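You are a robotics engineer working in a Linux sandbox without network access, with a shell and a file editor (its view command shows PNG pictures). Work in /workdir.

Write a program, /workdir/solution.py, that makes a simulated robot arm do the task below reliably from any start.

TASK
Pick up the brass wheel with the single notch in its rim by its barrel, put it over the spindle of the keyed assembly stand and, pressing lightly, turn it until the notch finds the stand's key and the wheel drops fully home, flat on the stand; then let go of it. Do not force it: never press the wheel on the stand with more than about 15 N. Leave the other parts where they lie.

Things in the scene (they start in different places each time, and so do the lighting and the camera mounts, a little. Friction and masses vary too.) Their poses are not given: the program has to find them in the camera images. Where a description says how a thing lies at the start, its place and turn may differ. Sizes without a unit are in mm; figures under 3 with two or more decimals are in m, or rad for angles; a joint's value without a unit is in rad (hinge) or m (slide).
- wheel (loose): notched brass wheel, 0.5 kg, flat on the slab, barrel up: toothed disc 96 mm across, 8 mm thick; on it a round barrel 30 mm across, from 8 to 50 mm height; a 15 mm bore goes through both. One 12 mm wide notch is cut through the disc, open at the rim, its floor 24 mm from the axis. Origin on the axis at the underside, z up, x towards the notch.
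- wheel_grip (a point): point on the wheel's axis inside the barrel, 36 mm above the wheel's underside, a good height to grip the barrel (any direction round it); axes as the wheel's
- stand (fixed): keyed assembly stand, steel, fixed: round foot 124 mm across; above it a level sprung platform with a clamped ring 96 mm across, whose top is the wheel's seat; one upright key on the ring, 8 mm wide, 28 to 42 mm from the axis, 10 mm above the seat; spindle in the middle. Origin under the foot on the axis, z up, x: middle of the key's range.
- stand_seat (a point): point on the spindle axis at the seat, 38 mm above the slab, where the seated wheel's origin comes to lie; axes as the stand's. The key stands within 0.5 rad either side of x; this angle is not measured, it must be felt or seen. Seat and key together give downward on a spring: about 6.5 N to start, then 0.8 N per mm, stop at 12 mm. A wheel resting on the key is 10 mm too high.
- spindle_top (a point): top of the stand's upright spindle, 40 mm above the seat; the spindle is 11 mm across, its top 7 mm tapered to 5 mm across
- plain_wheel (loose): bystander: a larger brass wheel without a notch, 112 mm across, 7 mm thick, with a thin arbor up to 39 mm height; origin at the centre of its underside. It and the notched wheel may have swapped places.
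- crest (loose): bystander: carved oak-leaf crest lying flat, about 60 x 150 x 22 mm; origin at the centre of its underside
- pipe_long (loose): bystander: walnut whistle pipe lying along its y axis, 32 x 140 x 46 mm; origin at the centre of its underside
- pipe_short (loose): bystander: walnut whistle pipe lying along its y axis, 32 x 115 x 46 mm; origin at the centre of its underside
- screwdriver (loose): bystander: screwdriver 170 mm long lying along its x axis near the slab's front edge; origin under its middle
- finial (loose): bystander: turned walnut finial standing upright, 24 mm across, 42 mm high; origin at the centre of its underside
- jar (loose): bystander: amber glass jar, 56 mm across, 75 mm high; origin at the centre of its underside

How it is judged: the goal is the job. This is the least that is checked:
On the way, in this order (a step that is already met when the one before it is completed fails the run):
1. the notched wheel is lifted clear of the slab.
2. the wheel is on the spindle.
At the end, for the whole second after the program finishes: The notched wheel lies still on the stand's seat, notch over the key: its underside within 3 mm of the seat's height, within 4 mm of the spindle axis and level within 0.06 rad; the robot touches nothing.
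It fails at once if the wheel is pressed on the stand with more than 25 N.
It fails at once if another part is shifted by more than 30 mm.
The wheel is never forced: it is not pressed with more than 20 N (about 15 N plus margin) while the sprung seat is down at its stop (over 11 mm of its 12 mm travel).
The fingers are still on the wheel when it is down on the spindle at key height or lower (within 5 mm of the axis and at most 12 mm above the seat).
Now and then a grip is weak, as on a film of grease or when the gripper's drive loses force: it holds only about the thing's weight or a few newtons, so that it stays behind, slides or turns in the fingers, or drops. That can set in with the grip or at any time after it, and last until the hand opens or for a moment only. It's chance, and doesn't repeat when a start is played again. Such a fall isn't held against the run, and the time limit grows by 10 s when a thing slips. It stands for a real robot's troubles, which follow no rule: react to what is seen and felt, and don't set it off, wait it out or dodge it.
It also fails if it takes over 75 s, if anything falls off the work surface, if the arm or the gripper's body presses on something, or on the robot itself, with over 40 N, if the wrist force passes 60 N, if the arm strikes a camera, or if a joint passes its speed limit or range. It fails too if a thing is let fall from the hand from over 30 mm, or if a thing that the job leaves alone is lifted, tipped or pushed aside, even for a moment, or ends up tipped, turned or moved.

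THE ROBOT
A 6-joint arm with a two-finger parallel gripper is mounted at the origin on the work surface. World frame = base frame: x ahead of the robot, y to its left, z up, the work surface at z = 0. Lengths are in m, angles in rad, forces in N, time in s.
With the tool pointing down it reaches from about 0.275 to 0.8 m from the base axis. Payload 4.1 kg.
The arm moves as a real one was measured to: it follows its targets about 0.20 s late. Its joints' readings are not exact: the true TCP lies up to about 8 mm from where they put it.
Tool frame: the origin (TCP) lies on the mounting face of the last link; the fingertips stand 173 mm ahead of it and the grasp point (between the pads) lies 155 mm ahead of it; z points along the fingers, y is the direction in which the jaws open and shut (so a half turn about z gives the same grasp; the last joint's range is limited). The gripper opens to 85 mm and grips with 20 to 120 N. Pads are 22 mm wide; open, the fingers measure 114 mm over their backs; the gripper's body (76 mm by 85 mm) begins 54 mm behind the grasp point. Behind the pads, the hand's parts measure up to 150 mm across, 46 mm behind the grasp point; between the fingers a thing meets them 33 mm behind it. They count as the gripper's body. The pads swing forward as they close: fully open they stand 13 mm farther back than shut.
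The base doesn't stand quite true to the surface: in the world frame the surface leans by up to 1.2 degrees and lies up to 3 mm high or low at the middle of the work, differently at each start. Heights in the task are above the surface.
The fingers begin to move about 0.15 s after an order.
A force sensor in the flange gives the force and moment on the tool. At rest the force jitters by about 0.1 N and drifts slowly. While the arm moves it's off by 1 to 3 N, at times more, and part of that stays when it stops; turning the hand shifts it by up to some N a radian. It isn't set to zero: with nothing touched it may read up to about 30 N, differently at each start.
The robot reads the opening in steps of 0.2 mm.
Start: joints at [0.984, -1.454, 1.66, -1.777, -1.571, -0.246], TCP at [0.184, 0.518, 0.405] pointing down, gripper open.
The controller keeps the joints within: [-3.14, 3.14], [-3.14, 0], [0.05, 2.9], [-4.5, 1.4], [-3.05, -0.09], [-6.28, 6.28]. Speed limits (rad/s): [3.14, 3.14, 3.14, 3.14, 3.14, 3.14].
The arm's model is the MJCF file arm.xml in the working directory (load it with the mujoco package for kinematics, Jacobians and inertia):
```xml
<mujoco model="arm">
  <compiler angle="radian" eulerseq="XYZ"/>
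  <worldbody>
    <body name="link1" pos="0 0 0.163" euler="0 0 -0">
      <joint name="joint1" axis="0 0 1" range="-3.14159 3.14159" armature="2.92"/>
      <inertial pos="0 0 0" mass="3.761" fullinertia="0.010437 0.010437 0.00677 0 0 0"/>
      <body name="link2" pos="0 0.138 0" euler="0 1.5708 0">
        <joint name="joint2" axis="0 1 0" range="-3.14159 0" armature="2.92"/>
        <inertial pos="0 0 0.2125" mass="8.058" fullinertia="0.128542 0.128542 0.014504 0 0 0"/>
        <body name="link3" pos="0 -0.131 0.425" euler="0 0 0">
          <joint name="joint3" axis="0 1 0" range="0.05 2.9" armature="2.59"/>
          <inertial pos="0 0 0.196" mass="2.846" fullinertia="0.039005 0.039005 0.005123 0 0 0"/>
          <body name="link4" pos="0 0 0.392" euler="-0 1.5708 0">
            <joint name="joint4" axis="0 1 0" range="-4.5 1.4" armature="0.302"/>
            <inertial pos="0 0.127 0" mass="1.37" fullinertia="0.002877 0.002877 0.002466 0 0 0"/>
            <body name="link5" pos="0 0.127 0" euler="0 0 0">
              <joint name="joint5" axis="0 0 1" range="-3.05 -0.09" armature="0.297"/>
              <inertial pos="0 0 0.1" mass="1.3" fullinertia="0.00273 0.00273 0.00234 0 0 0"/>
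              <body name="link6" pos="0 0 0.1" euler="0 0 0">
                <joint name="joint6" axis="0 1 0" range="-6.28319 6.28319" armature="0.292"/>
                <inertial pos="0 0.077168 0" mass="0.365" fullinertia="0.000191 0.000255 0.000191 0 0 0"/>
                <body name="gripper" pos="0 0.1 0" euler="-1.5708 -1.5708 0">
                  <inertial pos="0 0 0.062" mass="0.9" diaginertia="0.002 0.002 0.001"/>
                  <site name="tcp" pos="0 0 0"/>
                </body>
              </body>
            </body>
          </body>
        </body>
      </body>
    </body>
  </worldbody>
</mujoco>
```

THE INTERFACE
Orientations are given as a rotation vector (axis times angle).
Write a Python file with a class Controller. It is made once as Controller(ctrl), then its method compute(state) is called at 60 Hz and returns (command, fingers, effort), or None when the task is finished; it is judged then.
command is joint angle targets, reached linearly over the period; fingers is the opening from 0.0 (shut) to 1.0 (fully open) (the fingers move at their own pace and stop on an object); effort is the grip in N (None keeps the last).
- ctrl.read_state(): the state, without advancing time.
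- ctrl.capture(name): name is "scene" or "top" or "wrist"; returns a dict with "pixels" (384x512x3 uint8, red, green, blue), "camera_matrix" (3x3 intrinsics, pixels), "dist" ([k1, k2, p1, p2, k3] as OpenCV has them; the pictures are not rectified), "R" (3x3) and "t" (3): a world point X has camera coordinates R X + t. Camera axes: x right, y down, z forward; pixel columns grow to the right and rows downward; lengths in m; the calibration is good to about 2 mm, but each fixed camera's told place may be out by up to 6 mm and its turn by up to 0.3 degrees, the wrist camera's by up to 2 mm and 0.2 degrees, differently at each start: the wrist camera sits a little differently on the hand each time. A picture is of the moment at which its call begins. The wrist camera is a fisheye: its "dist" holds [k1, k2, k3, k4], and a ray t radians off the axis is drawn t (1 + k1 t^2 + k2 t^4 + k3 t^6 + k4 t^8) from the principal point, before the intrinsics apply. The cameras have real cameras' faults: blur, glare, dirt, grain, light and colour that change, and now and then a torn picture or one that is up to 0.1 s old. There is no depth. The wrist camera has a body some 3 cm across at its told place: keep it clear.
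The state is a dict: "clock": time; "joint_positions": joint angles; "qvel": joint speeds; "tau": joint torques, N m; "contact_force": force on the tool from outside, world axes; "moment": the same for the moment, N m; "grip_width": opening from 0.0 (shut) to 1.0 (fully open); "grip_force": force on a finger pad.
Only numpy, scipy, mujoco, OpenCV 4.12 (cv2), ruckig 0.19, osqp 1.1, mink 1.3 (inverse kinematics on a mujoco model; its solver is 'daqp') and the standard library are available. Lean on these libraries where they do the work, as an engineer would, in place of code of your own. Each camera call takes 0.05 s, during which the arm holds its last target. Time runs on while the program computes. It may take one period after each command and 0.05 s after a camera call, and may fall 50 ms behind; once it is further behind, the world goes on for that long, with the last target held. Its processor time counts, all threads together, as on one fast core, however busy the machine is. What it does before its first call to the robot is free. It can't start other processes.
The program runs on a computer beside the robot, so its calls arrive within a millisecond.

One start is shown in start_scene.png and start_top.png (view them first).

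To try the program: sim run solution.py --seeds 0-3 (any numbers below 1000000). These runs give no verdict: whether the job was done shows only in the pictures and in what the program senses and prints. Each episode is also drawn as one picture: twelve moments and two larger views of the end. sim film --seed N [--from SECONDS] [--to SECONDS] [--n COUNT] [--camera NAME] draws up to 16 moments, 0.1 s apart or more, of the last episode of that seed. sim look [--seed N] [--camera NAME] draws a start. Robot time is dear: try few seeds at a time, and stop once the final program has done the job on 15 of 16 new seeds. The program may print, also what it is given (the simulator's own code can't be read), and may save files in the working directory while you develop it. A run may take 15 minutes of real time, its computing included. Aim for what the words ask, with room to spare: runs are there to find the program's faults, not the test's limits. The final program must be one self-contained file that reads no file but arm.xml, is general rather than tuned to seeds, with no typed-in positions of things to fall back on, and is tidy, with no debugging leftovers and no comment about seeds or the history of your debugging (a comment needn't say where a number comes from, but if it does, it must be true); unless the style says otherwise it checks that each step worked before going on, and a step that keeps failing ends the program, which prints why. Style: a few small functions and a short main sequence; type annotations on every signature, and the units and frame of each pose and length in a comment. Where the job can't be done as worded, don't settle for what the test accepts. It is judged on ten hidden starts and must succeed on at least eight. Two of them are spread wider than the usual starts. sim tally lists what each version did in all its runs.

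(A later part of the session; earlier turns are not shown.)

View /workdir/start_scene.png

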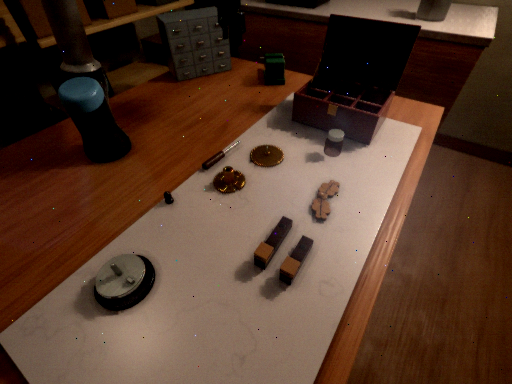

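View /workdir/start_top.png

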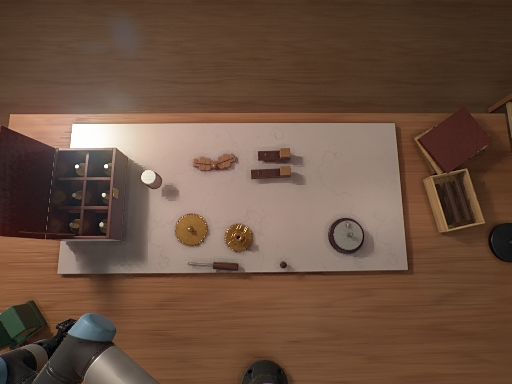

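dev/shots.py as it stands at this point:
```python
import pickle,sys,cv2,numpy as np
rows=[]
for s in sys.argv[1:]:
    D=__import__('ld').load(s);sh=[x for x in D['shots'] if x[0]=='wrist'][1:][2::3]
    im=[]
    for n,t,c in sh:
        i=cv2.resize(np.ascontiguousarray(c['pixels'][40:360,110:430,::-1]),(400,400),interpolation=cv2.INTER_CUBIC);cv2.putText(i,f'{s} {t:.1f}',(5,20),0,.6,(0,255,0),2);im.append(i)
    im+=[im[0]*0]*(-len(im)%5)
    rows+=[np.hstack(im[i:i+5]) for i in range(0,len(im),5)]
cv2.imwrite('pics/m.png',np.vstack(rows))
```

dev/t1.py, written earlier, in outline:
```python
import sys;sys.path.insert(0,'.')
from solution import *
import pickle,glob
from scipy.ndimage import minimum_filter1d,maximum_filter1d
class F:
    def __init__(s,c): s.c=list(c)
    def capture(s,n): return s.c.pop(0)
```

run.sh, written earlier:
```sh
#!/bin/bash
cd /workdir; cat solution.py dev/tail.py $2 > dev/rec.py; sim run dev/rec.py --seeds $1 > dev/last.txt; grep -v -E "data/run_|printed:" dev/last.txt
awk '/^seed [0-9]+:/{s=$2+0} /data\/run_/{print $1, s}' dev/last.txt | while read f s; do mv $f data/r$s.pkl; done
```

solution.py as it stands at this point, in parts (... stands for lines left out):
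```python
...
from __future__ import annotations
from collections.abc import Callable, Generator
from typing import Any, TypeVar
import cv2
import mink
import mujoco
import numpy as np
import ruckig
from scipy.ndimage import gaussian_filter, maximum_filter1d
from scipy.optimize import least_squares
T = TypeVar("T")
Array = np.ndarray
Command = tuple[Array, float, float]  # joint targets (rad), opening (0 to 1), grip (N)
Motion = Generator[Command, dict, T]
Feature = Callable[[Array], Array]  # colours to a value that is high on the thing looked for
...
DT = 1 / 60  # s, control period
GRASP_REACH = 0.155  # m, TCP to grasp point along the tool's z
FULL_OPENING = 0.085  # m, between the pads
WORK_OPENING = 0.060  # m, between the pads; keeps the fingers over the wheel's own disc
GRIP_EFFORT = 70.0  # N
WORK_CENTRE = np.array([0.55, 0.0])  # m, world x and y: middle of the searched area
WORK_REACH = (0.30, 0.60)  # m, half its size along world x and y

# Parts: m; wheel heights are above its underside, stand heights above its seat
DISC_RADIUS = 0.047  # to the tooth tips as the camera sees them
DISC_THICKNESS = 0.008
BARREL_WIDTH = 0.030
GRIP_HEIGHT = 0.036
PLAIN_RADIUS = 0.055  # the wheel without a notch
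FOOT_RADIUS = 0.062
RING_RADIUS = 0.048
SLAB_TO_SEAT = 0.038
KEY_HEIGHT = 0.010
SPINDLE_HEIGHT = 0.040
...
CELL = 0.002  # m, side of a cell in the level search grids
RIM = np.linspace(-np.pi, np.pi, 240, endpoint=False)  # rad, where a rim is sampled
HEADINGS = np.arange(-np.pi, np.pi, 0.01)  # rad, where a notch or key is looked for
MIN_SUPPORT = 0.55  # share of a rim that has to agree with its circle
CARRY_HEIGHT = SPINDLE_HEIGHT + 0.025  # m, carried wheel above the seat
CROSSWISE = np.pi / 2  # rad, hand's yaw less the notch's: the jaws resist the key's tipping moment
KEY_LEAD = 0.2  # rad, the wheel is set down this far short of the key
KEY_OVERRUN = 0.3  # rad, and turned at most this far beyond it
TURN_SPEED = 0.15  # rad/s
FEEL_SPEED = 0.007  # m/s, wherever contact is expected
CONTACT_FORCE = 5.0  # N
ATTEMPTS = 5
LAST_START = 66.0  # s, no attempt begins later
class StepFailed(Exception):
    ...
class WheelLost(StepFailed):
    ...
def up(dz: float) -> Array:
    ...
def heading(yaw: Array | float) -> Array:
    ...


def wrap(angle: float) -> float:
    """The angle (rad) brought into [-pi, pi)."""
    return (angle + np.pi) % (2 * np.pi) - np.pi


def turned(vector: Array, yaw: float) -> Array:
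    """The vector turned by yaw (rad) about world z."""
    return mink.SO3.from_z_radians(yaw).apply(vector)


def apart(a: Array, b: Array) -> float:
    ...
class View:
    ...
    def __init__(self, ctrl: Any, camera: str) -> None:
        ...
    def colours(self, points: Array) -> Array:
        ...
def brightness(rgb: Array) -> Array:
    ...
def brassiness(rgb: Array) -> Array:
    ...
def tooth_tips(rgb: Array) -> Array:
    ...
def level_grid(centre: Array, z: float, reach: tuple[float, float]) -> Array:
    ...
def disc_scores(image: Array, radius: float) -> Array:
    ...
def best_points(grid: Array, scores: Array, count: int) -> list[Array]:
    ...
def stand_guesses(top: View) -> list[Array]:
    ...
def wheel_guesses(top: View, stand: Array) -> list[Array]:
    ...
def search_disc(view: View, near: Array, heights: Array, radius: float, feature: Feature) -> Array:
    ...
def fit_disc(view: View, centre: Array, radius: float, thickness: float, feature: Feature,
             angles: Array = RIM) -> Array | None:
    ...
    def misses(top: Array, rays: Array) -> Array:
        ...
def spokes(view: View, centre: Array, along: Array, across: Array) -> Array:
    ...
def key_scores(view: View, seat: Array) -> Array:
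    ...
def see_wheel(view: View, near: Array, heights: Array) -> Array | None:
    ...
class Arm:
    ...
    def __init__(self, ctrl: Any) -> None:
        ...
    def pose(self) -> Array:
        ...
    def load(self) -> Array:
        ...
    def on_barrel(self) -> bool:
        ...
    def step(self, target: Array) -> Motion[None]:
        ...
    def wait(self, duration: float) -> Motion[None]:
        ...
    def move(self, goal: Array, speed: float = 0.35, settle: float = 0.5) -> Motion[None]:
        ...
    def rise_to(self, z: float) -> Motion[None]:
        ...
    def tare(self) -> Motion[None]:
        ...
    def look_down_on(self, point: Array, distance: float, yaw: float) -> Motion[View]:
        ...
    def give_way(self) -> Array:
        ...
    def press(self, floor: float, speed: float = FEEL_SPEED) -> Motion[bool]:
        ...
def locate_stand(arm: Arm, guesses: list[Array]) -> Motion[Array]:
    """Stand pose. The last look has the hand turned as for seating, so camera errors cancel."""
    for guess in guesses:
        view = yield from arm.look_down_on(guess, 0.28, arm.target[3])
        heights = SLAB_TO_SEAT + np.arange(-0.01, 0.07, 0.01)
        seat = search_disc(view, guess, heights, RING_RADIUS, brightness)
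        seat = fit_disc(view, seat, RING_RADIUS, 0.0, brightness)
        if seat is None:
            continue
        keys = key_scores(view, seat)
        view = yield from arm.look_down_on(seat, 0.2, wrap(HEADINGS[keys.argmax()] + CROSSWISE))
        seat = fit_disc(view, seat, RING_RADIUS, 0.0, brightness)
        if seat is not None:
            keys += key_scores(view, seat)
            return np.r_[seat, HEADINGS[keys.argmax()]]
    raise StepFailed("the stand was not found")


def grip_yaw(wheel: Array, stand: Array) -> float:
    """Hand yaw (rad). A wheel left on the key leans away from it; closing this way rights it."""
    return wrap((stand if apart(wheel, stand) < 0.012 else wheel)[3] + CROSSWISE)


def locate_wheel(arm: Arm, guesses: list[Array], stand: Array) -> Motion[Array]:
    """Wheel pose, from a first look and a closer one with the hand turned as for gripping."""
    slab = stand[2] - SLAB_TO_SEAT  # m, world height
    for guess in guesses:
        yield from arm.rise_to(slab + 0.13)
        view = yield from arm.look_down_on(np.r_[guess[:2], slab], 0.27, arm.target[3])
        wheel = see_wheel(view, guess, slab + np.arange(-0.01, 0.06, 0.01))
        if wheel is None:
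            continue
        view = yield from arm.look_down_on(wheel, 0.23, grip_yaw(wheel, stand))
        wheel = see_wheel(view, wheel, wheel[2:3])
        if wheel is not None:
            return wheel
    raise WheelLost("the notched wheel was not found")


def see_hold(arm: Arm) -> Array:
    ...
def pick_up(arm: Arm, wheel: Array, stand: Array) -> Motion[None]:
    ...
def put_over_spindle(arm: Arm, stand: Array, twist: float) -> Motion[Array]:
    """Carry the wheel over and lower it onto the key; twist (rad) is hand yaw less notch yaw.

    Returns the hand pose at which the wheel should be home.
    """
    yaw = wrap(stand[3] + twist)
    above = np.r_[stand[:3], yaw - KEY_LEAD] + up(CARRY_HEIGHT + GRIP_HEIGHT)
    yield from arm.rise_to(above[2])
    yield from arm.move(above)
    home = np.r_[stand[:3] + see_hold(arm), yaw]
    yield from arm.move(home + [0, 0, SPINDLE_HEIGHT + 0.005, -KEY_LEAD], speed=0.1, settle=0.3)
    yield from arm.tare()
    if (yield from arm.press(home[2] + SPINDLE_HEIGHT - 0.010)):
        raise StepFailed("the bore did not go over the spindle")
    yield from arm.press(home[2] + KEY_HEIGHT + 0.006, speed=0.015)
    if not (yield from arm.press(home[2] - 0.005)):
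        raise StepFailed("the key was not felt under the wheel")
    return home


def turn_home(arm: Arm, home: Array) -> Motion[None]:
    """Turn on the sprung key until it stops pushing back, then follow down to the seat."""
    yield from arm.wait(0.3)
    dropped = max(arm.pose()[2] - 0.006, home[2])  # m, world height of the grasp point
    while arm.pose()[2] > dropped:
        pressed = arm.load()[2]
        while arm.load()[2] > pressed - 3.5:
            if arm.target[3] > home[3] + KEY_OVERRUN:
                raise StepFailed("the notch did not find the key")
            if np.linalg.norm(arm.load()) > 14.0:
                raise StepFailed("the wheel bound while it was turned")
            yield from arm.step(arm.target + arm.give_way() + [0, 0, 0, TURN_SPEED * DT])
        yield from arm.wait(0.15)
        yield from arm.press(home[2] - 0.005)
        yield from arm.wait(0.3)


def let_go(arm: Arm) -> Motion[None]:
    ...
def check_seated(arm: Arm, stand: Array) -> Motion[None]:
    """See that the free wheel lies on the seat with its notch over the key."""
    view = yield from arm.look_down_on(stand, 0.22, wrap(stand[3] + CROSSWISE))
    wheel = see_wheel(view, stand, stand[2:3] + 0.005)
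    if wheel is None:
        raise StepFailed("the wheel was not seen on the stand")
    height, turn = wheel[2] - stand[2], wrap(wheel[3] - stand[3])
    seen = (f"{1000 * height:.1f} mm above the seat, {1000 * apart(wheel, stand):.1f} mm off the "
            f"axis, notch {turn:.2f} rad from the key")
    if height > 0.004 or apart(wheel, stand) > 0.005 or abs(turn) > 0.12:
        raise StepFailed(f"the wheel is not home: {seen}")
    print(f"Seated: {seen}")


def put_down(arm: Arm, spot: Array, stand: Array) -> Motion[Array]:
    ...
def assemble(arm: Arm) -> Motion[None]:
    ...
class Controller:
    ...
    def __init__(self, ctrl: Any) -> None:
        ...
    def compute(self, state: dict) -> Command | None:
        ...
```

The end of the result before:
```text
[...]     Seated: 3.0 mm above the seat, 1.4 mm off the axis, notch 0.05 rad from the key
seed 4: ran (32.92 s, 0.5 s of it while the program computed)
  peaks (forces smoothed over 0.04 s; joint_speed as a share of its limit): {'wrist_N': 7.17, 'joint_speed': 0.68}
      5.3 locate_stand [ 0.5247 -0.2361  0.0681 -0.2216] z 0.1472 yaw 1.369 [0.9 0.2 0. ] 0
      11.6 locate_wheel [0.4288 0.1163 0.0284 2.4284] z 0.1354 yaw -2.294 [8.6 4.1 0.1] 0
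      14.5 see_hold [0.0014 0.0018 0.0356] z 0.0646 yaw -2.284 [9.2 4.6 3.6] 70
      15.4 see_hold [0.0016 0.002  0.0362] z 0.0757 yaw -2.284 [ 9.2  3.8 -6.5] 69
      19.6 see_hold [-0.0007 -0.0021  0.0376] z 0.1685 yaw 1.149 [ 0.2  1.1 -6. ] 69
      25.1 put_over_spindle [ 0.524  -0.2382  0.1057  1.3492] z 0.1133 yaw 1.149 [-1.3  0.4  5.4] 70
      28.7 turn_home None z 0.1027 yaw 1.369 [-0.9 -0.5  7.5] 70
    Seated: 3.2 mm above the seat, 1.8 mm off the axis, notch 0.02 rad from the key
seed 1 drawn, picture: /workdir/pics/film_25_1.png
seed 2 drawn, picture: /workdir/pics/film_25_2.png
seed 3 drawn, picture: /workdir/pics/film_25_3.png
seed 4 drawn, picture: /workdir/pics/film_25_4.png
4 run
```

```bash
cd /workdir; cat > dev/plot.py <<'E'
import sys,cv2,numpy as np,ld
rows=[]
for a in sys.argv[1:]:
    s,t0,t1=a.split(':');t0=float(t0);t1=float(t1);L=ld.load(s)['log'];L=L[(L[:,0]>t0)&(L[:,0]<t1)]
    im=np.full((400,1800,3),255,np.uint8);X=(L[:,0]-t0)/(t1-t0)*1800
    for v in range(-15,25,5): cv2.line(im,(0,240-v*10),(1800,240-v*10),(220,)*3);cv2.putText(im,str(v),(0,240-v*10),0,.4,0)
    for t in range(int(t0)+1,int(t1)+1): x=int((t-t0)/(t1-t0)*1800);cv2.line(im,(x,0),(x,400),(220,)*3);cv2.putText(im,str(t),(x,395),0,.4,0)
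    for y,c in ((L[:,9],(0,0,255)),(L[:,10],(0,160,0)),(L[:,11],(255,0,0)),((L[:,7]-L[:,7].min())*1000-15,(0,0,0)),((L[:,14]-L[0,14])*20,(255,0,255)),(L[:,16]/4,(0,200,200)),((L[:,8]-L[0,8])*40,(200,200,0))):
        cv2.polylines(im,[np.c_[X,240-y*10].astype(np.int32)],False,c)
    cv2.putText(im,a,(40,15),0,.6,0);rows.append(im)
cv2.imwrite('pics/p.png',np.vstack(rows))
E
python dev/plot.py 1:11:17 1:27:37 3:19.5:30; python dev/shots.py 3 4
```

View /workdir/pics/p.png

View /workdir/pics/m.png

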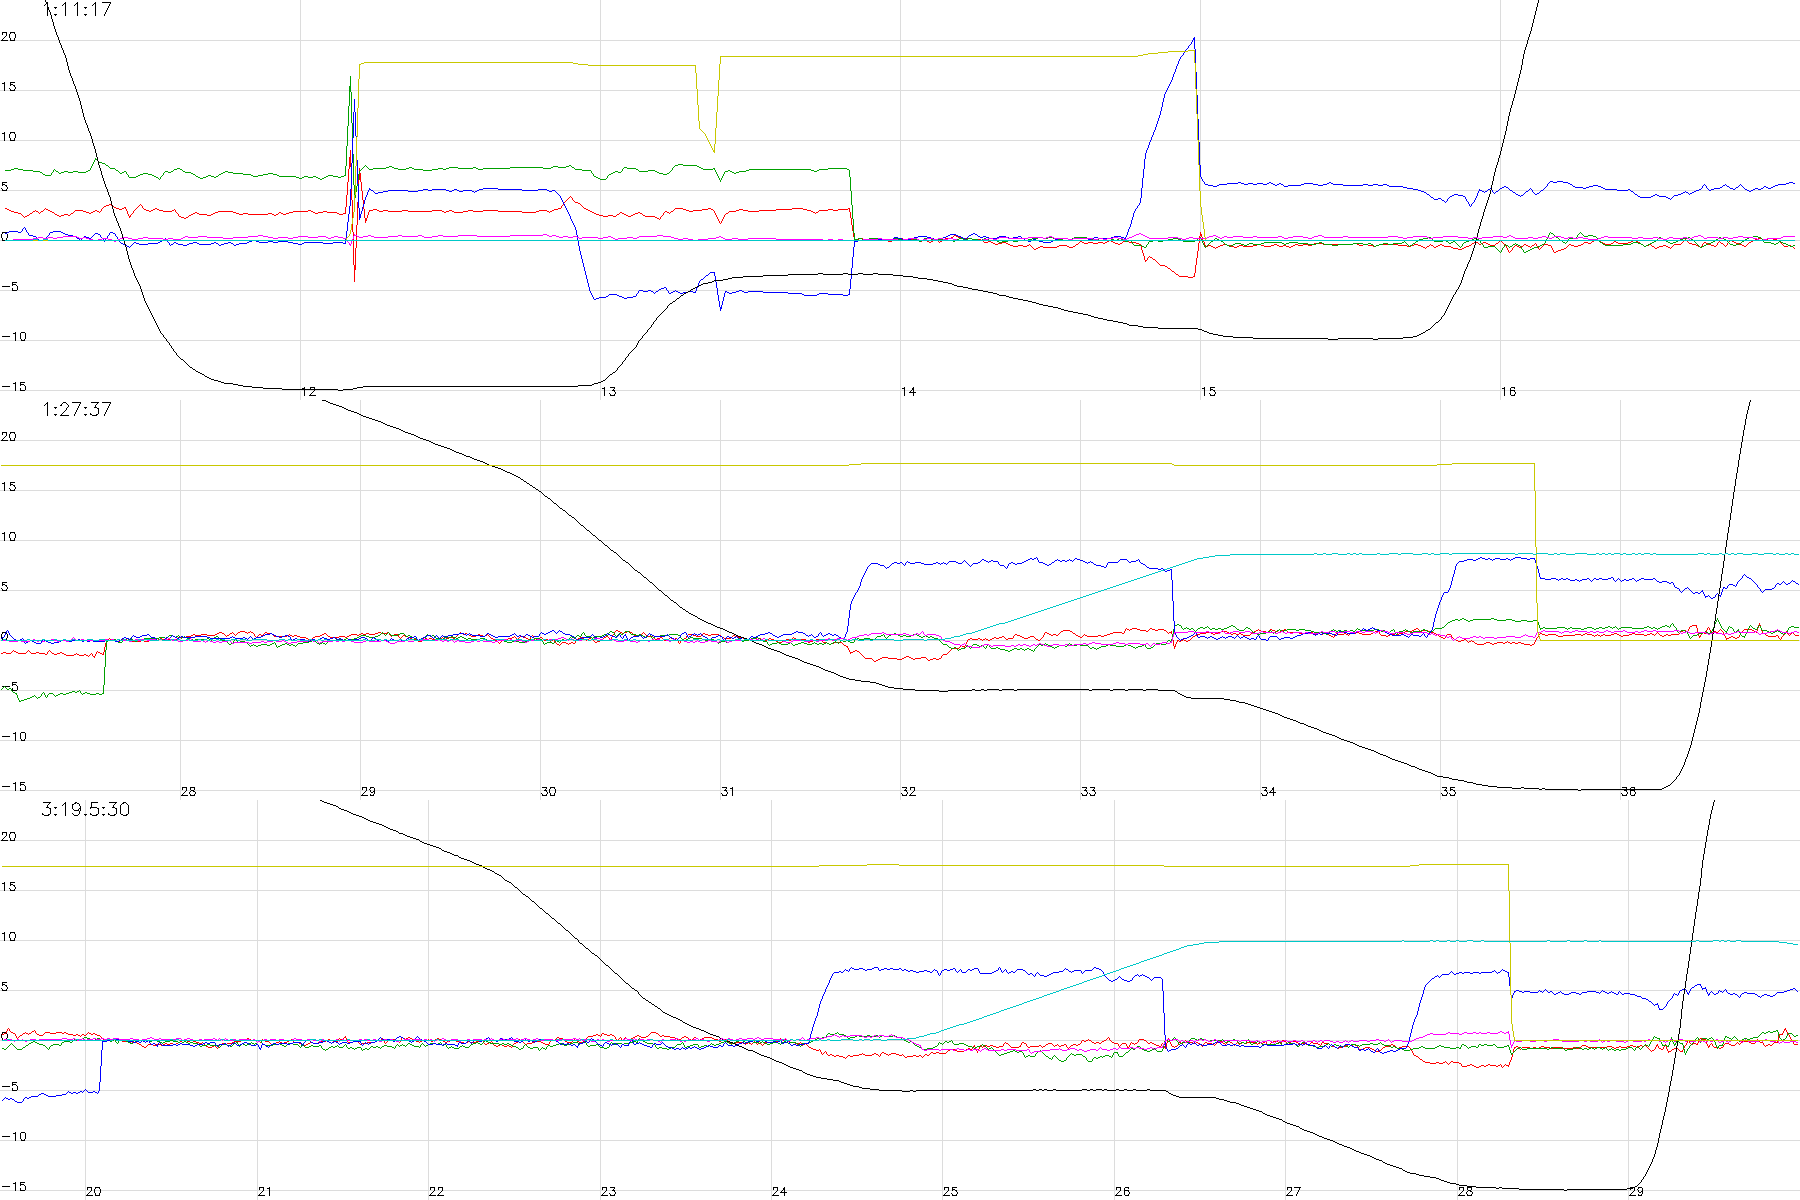

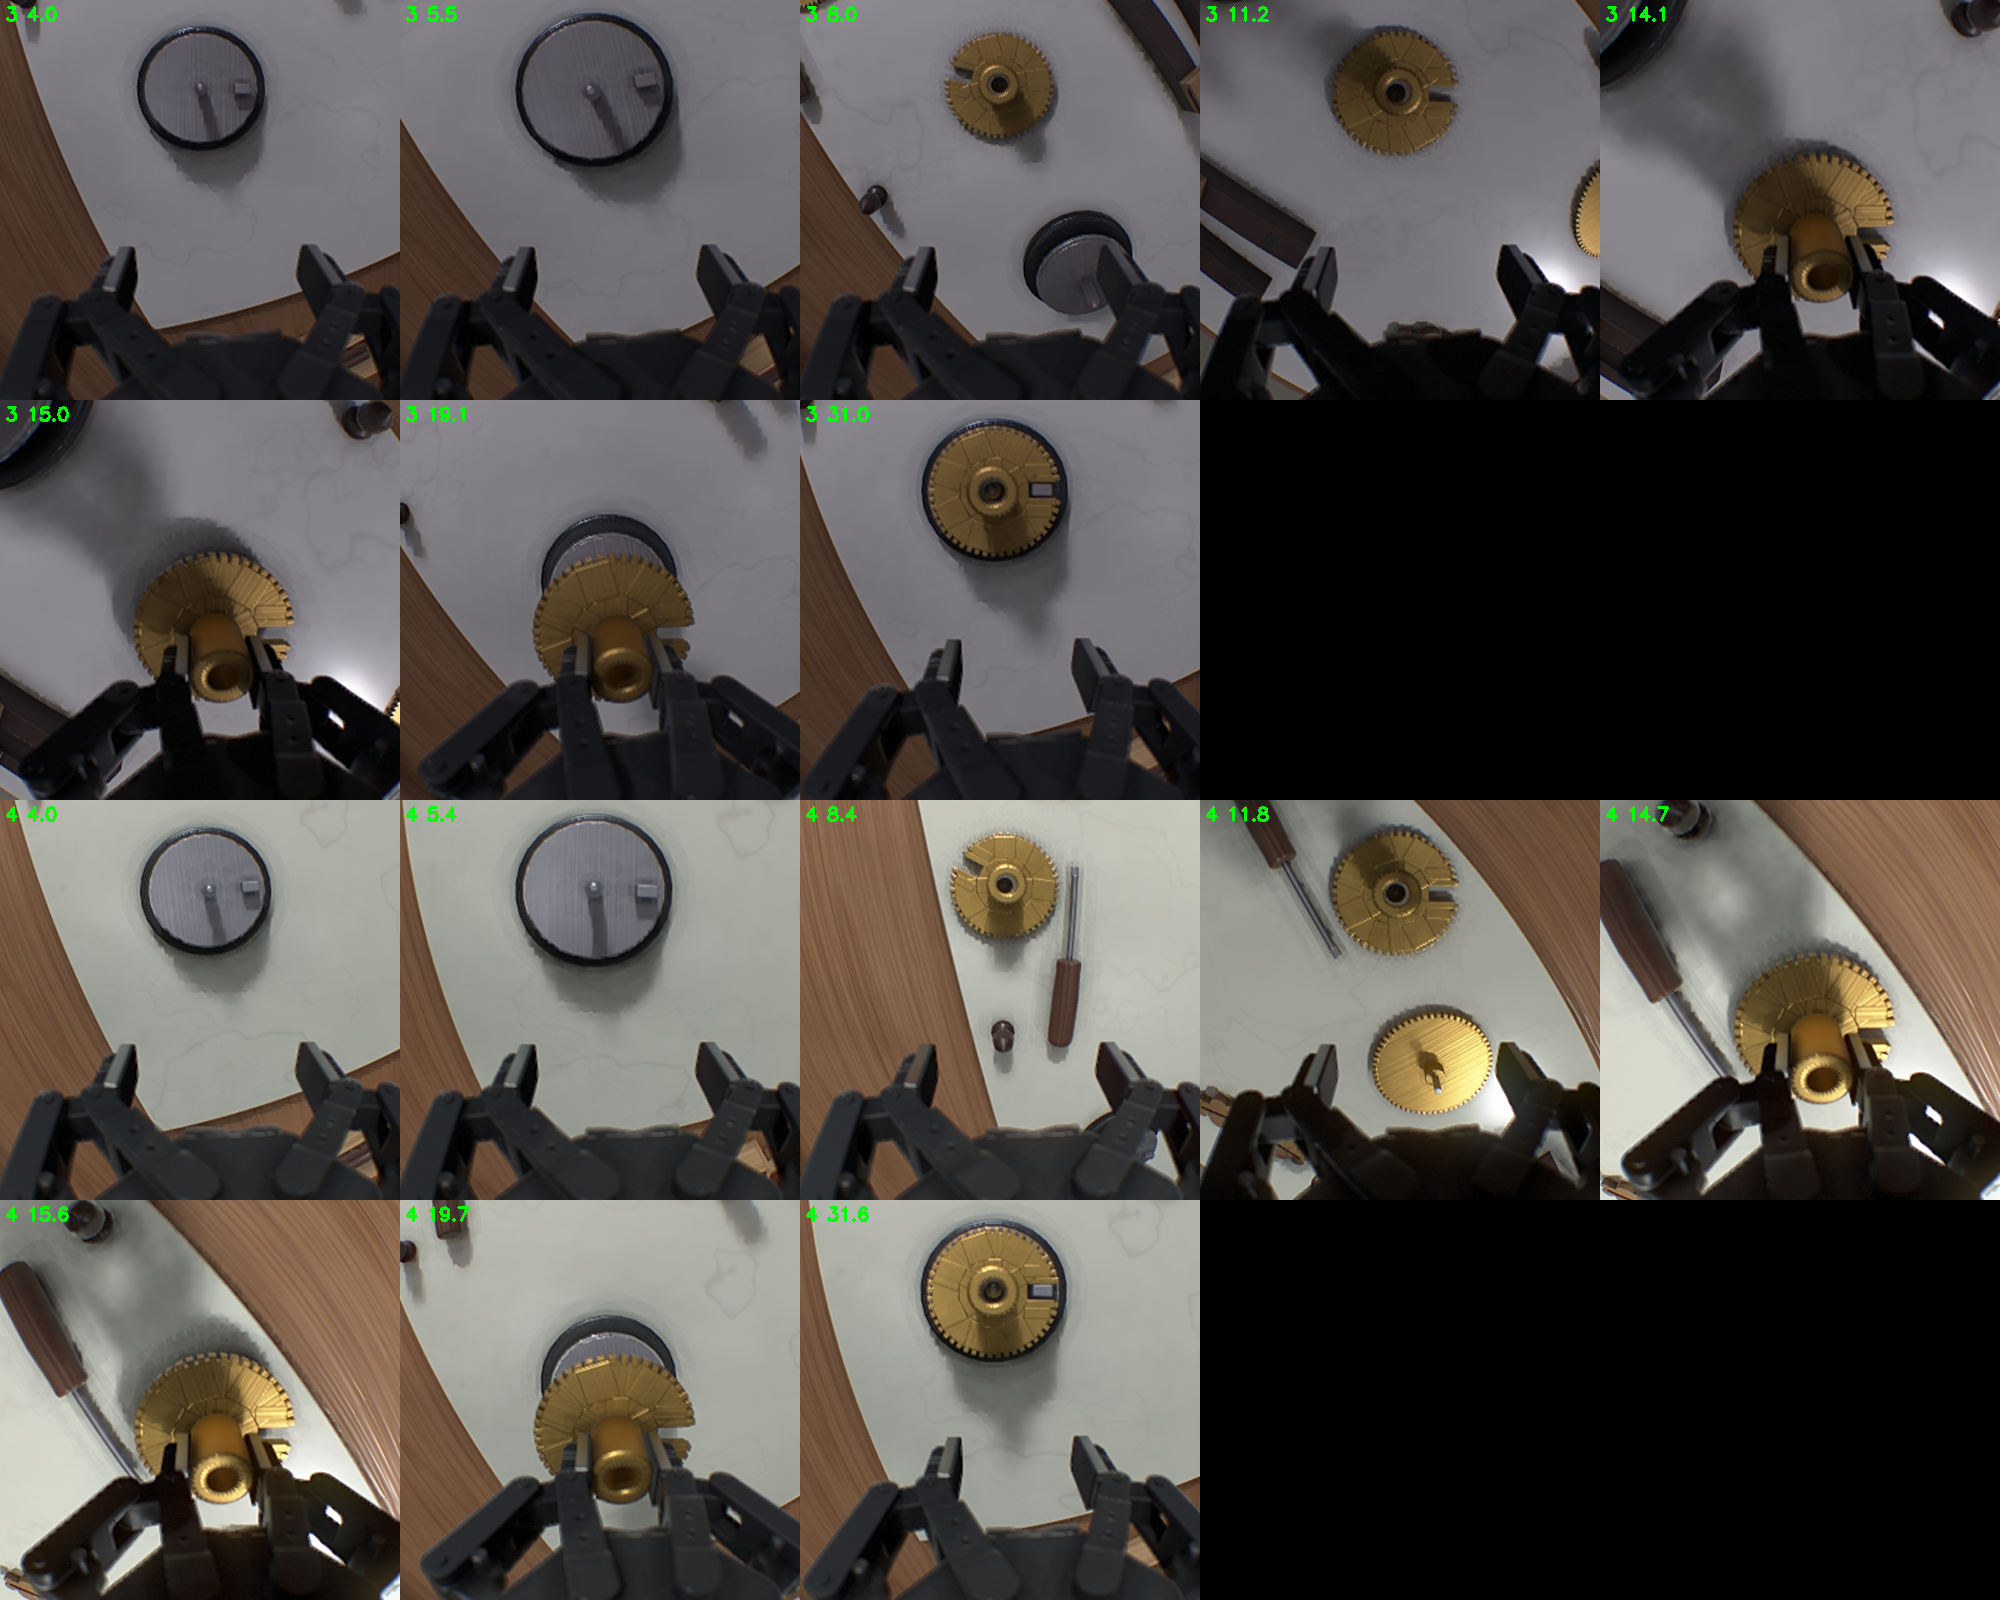

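```bash
cd /workdir; cat > dev/t2.py <<'E'
from t1 import *
import solution as S
for s in map(int,sys.argv[1:]):
    V=list(views(s));seat=search_disc(V[1][1],V[1][1].origin,np.arange(.04,.09,.01),.048,brightness);seat=fit_disc(V[1][1],seat,.048,0,brightness)
    t,v,h=V[-1];e=fit_disc(v,seat+[0,0,.01],.047,.008,tooth_tips)
    print(s,'end-seat',turned(e-seat,-h[3])*1000)
    w=fit_disc(V[-5][1],V[-4][2][:3]-[0,0,.028],.047,.008,tooth_tips);print('   slab',turned(w-V[-4][2][:3],-V[-4][2][3])*1000)
    for t,v,h in V[-4:-1]:
        o=[]
        for R,th,ar in ((.047,.008,1.7),(.0475,.008,1.7),(.048,.008,1.7),(.047,.008,1.4),(.047,.016,1.7)):
            x=fit_disc(v,h[:3]-[0,0,.028],R,th,tooth_tips,h[3]+RIM[abs(RIM)<ar]);o.append(turned(x-h[:3],-h[3])*1000 if x is not None else None)
        print('  ',*o)
E
python dev/t2.py 1 2 3 4
```

```text
1 end-seat [-1.7  0.4 11.3]
   slab [  0.2   0.2 -28.4]
   [  1.8   1.4 -26.5] [  1.    1.3 -28. ] [  0.1   1.2 -29.7] [  1.9   1.4 -25.9] [  0.5   1.3 -24.3]
   [  1.9   1.5 -26.1] [  1.    1.4 -27.7] [  0.2   1.3 -29.3] [  2.    1.5 -25.3] [  0.6   1.4 -24. ]
   [  1.8   1.5 -28.7] [  0.9   1.4 -30.3] [  0.    1.3 -31.9] [  2.1   1.4 -27.1] [  0.2   1.6 -26.6]
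2 end-seat [-0.9 -0.2 11.8]
   slab [  0.3  -0.  -28.4]
   [  2.   -0.5 -26.8] [  1.1  -0.7 -28.4] [  0.2  -0.8 -30. ] [  2.   -0.4 -26.1] [  0.6  -0.6 -25.3]
   [  2.1  -0.4 -26.7] [  1.3  -0.6 -28.3] [  0.4  -0.7 -29.9] [  2.3  -0.3 -26. ] [  0.9  -0.5 -24.9]
   [  1.9  -0.4 -28.7] [  1.   -0.5 -30.3] [  0.2  -0.6 -32. ] [  1.9  -0.3 -28.4] [  0.5  -0.4 -26.8]
3 end-seat [-1.  -0.9 11. ]
   slab [  0.1  -0.2 -28.4]
   [  2.4   0.7 -27.3] [  1.5   0.6 -28.9] [  0.7   0.4 -30.5] [  2.5   0.7 -26.5] [  1.    0.6 -25.8]
   [  2.4   0.5 -27. ] [  1.5   0.4 -28.7] [  0.7   0.2 -30.3] [  2.5   0.5 -26.2] [  1.    0.5 -25.4]
   [  2.2   0.8 -29.5] [  1.4   0.7 -31.1] [  0.5   0.6 -32.7] [  2.3   0.8 -28.9] [  0.8   0.8 -27.6]
4 end-seat [-1.8  0.3 11.2]
   slab [  0.1  -0.2 -28.3]
   [  2.2   0.1 -27.6] [  1.4  -0.  -29.2] [  0.5  -0.2 -30.8] [  2.4   0.2 -26.8] [  0.7   0.1 -25.5]
   [  2.5   0.1 -28.2] [  1.7  -0.  -29.8] [  0.8  -0.2 -31.4] [  2.6   0.2 -27.4] [  1.1   0.  -25.8]
   [  2.2   0.2 -29.6] [  1.3   0.1 -31.3] [  0.5  -0.  -32.9] [  2.3   0.2 -29.2] [  0.8   0.3 -27.6]
```

```bash
cd /workdir; python - <<'E'
import re
s=open('solution.py').read()
def rep(a,b):
    global s
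    assert s.count(a)==1,(a,s.count(a));s=s.replace(a,b)
rep("DISC_RADIUS = 0.047  #","DISC_RADIUS = 0.0475  #")
rep('''def turned(''','''def hand_yaw(yaw: float) -> float:
    """The same heading (rad) within a half turn of CROSSWISE, inside the last joint's range."""
    return CROSSWISE + wrap(yaw - CROSSWISE)


def turned(''')
rep("0.2, wrap(HEADINGS[keys.argmax()] + CROSSWISE))","0.2, HEADINGS[keys.argmax()] + CROSSWISE)")
rep("return wrap((stand if apart(wheel, stand) < 0.012 else wheel)[3] + CROSSWISE)","return hand_yaw((stand if apart(wheel, stand) < 0.012 else wheel)[3] + CROSSWISE)")
rep("yaw = wrap(stand[3] + twist)","yaw = hand_yaw(stand[3] + twist)")
rep("0.22, wrap(stand[3] + CROSSWISE))","0.22, stand[3] + CROSSWISE)")
rep("view = yield from arm.look_down_on(wheel, 0.23, grip_yaw(wheel, stand))","yaw = grip_yaw(wheel, stand)\n        view = yield from arm.look_down_on(wheel[:3] + 0.04 * heading(yaw), 0.24, yaw)")
rep("arm.press(home[2] + SPINDLE_HEIGHT - 0.010))","arm.press(home[2] + SPINDLE_HEIGHT - 0.007, speed=0.004))")
rep("SPINDLE_HEIGHT + 0.005, -KEY_LEAD]","SPINDLE_HEIGHT + 0.003, -KEY_LEAD]")
rep("KEY_HEIGHT + 0.006, speed=0.015)","KEY_HEIGHT + 0.004, speed=0.012)")
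s=s.replace("home[2] - 0.005","home[2] - 0.008")
open('solution.py','w').write(s)
E
dev/run.sh 5-12
```

```bash
cd /workdir; cat > dev/chest.py <<'E'
import pickle,glob,cv2,numpy as np
D=pickle.load(open(sorted(glob.glob('data/start*'))[0],'rb'))
o=[]
for n in ('top','scene','wrist'):
    c=D[n][0];im=cv2.resize(np.ascontiguousarray(c['pixels'][...,::-1]),None,fx=1.3,fy=1.3);L=cv2.fisheye if n=='wrist' else cv2
    for z,col in ((.03,(0,255,0)),(.13,(0,255,255))):
      for y in (.45,):
        P=np.array([[x,y,z] for x in np.arange(.4,.8,.02)])[None]
        for u in L.projectPoints(P,cv2.Rodrigues(c['R'])[0],c['t'],c['camera_matrix'],np.array(c['dist']))[0].reshape(-1,2): cv2.circle(im,tuple(int(a) for a in u*1.3),1,col,-1)
    o.append(im)
cv2.imwrite('pics/p.png',np.hstack(o))
E
python dev/chest.py
```

View /workdir/pics/p.png

```text
seed 5: ran (30.14 s, 0.49 s of it while the program computed)
  peaks (forces smoothed over 0.04 s; joint_speed as a share of its limit): {'wrist_N': 6.93, 'joint_speed': 0.62}
      5.2 locate_stand [ 0.6557 -0.1794  0.0605 -0.6016] z 0.1399 yaw 0.969 [1.3 0.1 0.7] 0
      9.7 locate_wheel [ 0.5702 -0.0214  0.0225 -1.9716] z 0.1380 yaw -0.410 [ 5.2 -3.3  0.5] 0
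      12.5 see_hold [ 0.0007 -0.0002  0.0359] z 0.0589 yaw -0.401 [ 4.7 -3.2  5.2] 69
      13.4 see_hold [ 0.0006 -0.0001  0.0357] z 0.0699 yaw -0.401 [ 5.4 -3.3 -5.6] 69
      16.3 see_hold [0.0004 0.0004 0.0374] z 0.1609 yaw 0.769 [ 1.8 -0.2 -5.2] 69
      22.7 put_over_spindle [ 0.6561 -0.179   0.0979  0.9692] z 0.1050 yaw 0.769 [-0.8  0.4  5.5] 70
      26.0 turn_home None z 0.0943 yaw 0.939 [-1.9  0.   7.4] 70
    Seated: 1.0 mm above the seat, 1.6 mm off the axis, notch -0.04 rad from the key
seed 6: ran (32.64 s, 0.47 s of it while the program computed)
  peaks (forces smoothed over 0.04 s; joint_speed as a share of its limit): {'wrist_N': 5.94, 'joint_speed': 0.76}
      5.5 locate_stand [ 0.6394 -0.1714  0.0665  0.3984] z 0.1464 yaw 1.969 [-5.1  0.2  0.5] 0
      11.6 locate_wheel [ 0.4497  0.3188  0.0321 -2.2416] z 0.1458 yaw -0.680 [ 2.1 -9.5  0.6] 0
      14.4 see_hold [-0.      0.0006  0.0378] z 0.0684 yaw -0.671 [ 1.5 -9.8  3.6] 71
      15.3 see_hold [-0.0002  0.0007  0.0394] z 0.0795 yaw -0.671 [ 2.  -9.1 -4.9] 70
      18.9 see_hold [-0.0003 -0.      0.0385] z 0.1669 yaw 1.769 [-3.6  0.5 -4.7] 70
      25.2 put_over_spindle [ 0.6391 -0.1714  0.105   1.9692] z 0.1126 yaw 1.769 [-1.2  0.3  5.7] 71
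      28.5 turn_home None z 0.1016 yaw 1.939 [-2.4  0.2  6.8] 71
    Seated: 1.2 mm above the seat, 0.3 mm off the axis, notch -0.04 rad from the key
seed 7: ran (32.74 s, 0.51 s of it while the program computed)
  peaks (forces smoothed over 0.04 s; joint_speed as a share of its limit): {'wrist_N': 7.36, 'joint_speed': 0.52}
      4.9 locate_stand [ 0.5622 -0.0849  0.0645 -0.4416] z 0.1434 yaw 1.119 [0.2 0.2 0.9] 0
      10.8 locate_wheel [0.4415 0.1842 0.0273 2.8584] z 0.1429 yaw 4.399 [-6.  -3.3  0.2] 0
      13.5 see_hold [-0.0005  0.0016  0.0377] z 0.0637 yaw 4.429 [-5.7 -3.   5.3] 69
      14.4 see_hold [-0.0003  0.0019  0.0379] z 0.0748 yaw 4.429 [-6.2 -3.9 -4. ] 69
      18.6 see_hold [ 0.0002 -0.0016  0.0378] z 0.1652 yaw 0.930 [ 0.1 -0.9 -3.8] 69
      25.0 put_over_spindle [ 0.5624 -0.0865  0.1024  1.1292] z 0.1100 yaw 0.929 [-0.  -0.3  5.6] 70
      28.6 turn_home None z 0.1000 yaw 1.164 [-1.4  0.3  8. ] 70
    Seated: 0.9 mm above the seat, 1.2 mm off the axis, notch 0.02 rad from the key
seed 8: ran (31.53 s, 0.48 s of it while the program computed)
  peaks (forces smoothed over 0.04 s; joint_speed as a share of its limit): {'wrist_N': 5.28, 'joint_speed': 0.67}
      5.7 locate_stand [ 0.5132 -0.2089  0.0657  0.6284] z 0.1451 yaw 2.199 [ 6.9 -0.4 -0.2] 0
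      10.7 locate_wheel [ 0.6144 -0.0462  0.0247 -1.5816] z 0.1392 yaw -0.010 [-2.4  8.1  0.3] 0
      13.5 see_hold [ 0.0008 -0.0004  0.0355] z 0.0609 yaw -0.011 [-2.6  8.7  2.5] 71
      14.4 see_hold [ 0.0009 -0.0005  0.0352] z 0.0720 yaw -0.011 [-2.7  8.5 -4.7] 70
      17.7 see_hold [0.0001 0.0008 0.0379] z 0.1664 yaw 1.999 [ 5.5 -0.3 -4.7] 70
      24.3 put_over_spindle [ 0.5133 -0.2081  0.1036  2.1992] z 0.1094 yaw 1.999 [-0.9  0.   5.1] 71
      27.4 turn_home None z 0.0993 yaw 2.157 [0.1 1.5 7.4] 71
    Seated: 0.6 mm above the seat, 0.8 mm off the axis, notch -0.04 rad from the key
seed 9: ran (31.23 s, 0.42 s of it while the program computed)
  peaks (forces smoothed over 0.04 s; joint_speed as a share of its limit): {'wrist_N': 6.1, 'joint_speed': 0.38}
      5.4 locate_stand [ 0.4904 -0.1551  0.0658  0.4384] z 0.1447 yaw 2.009 [-0.9  2.7 -0.3] 0
      10.3 locate_wheel [0.4918 0.2819 0.0235 1.0984] z 0.1395 yaw 2.659 [-2.3  4.2 -0.7] 0
      13.1 see_hold [-0.0002 -0.0009  0.0342] z 0.0597 yaw 2.669 [-2.1  4.8  3.3] 70
      13.9 see_hold [-0.     -0.0009  0.0337] z 0.0708 yaw 2.669 [-2.3  3.9 -6.1] 69
      17.4 see_hold [-0.0006 -0.0005  0.037 ] z 0.1664 yaw 1.809 [-0.2  2.  -5.8] 69
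      23.8 put_over_spindle [ 0.4898 -0.1556  0.1028  2.0092] z 0.1105 yaw 1.809 [-1.   0.3  5.6] 70
      27.1 turn_home None z 0.1001 yaw 1.997 [-1.7  1.9  7.8] 70
    Seated: 1.1 mm above the seat, 0.4 mm off the axis, notch -0.03 rad from the key
seed 10: ran (32.94 s, 0.46 s of it while the program computed)
  peaks (forces smoothed over 0.04 s; joint_speed as a share of its limit): {'wrist_N': 7.13, 'joint_speed': 0.51}
      5.6 locate_stand [ 0.56   -0.358   0.0636 -0.2616] z 0.1428 yaw 1.309 [-0.4  0.   0.3] 0
      11.5 locate_wheel [0.5151 0.1432 0.0272 1.7684] z 0.1440 yaw 3.339 [ 3.  -3.4 -0.2] 0
      14.2 see_hold [0.0004 0.0011 0.0353] z 0.0635 yaw 3.339 [ 3.8 -3.8  4.9] 69
      15.1 see_hold [0.0004 0.0012 0.0351] z 0.0745 yaw 3.339 [ 3.4 -3.1 -6.6] 69
      18.8 see_hold [ 0.0008 -0.001   0.0377] z 0.1639 yaw 1.110 [-0.7  0.4 -6.2] 69
      25.3 put_over_spindle [ 0.5608 -0.359   0.1013  1.3092] z 0.1076 yaw 1.109 [-0.5  0.6  5.1] 70
      28.8 turn_home None z 0.0969 yaw 1.312 [-0.8  0.9  7.6] 70
    Seated: 1.0 mm above the seat, 0.9 mm off the axis, notch 0.00 rad from the key
seed 11: ran (30.92 s, 0.48 s of it while the program computed)
  peaks (forces smoothed over 0.04 s; joint_speed as a share of its limit): {'wrist_N': 9.79, 'joint_speed': 0.38}
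      5.7 locate_stand [ 0.4605 -0.3471  0.0614 -0.7416] z 0.1400 yaw 0.820 [-1.1 -0.3  0.5] 0
      10.1 locate_wheel [ 0.4278 -0.0523  0.0184 -0.3816] z 0.1353 yaw 1.179 [-1.1  0.   0.9] 0
      12.9 see_hold [-0.0016 -0.0002  0.0363] z 0.0549 yaw 1.189 [-0.3  0.3  7.2] 69
      13.8 see_hold [-0.0015 -0.0004  0.0363] z 0.0660 yaw 1.189 [-0.2 -0.6 -4.4] 69
      16.8 see_hold [-0.0015  0.0003  0.0366] z 0.1620 yaw 0.629 [-1.7  0.6 -4.1] 69
      23.1 put_over_spindle [ 0.459  -0.3468  0.098   0.8292] z 0.1059 yaw 0.629 [-1.2  0.3  5.6] 70
      26.8 turn_home None z 0.0949 yaw 0.847 [-1.7  0.5  7.2] 70
    Seated: 1.4 mm above the seat, 0.8 mm off the axis, notch -0.01 rad from the key
seed 12: ran (30.11 s, 0.51 s of it while the program computed)
  peaks (forces smoothed over 0.04 s; joint_speed as a share of its limit): {'wrist_N': 8.37, 'joint_speed': 0.32}
      5.0 locate_stand [ 0.5703 -0.1355  0.0684 -0.3816] z 0.1475 yaw 1.159 [-0.8  0.5  0.3] 0
      9.3 locate_wheel [ 0.5782  0.2023  0.0233 -0.5116] z 0.1400 yaw 1.069 [-0.6  0.3  1.1] 0
      12.1 see_hold [-0.0006  0.0001  0.0355] z 0.0598 yaw 1.059 [-0.7  0.6  4.8] 70
      13.0 see_hold [-0.0005  0.      0.0354] z 0.0705 yaw 1.059 [-0.9  1.  -5.9] 69
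      16.2 see_hold [-0.0006  0.0001  0.0358] z 0.1689 yaw 0.989 [-1.3  0.8 -5.7] 69
      22.6 put_over_spindle [ 0.5697 -0.1354  0.1042  1.1892] z 0.1111 yaw 0.989 [-0.6  0.2  5.3] 70
      25.9 turn_home None z 0.1004 yaw 1.162 [-1.4  1.5  7.8] 70
    Seated: 0.6 mm above the seat, 1.2 mm off the axis, notch -0.02 rad from the key
seed 5 drawn, picture: /workdir/pics/film_33_5.png
seed 6 drawn, picture: /workdir/pics/film_33_6.png
seed 7 drawn, picture: /workdir/pics/film_33_7.png
seed 8 drawn, picture: /workdir/pics/film_33_8.png
seed 9 drawn, picture: /workdir/pics/film_33_9.png
seed 10 drawn, picture: /workdir/pics/film_33_10.png
seed 11 drawn, picture: /workdir/pics/film_33_11.png
seed 12 drawn, picture: /workdir/pics/film_33_12.png
8 run
```

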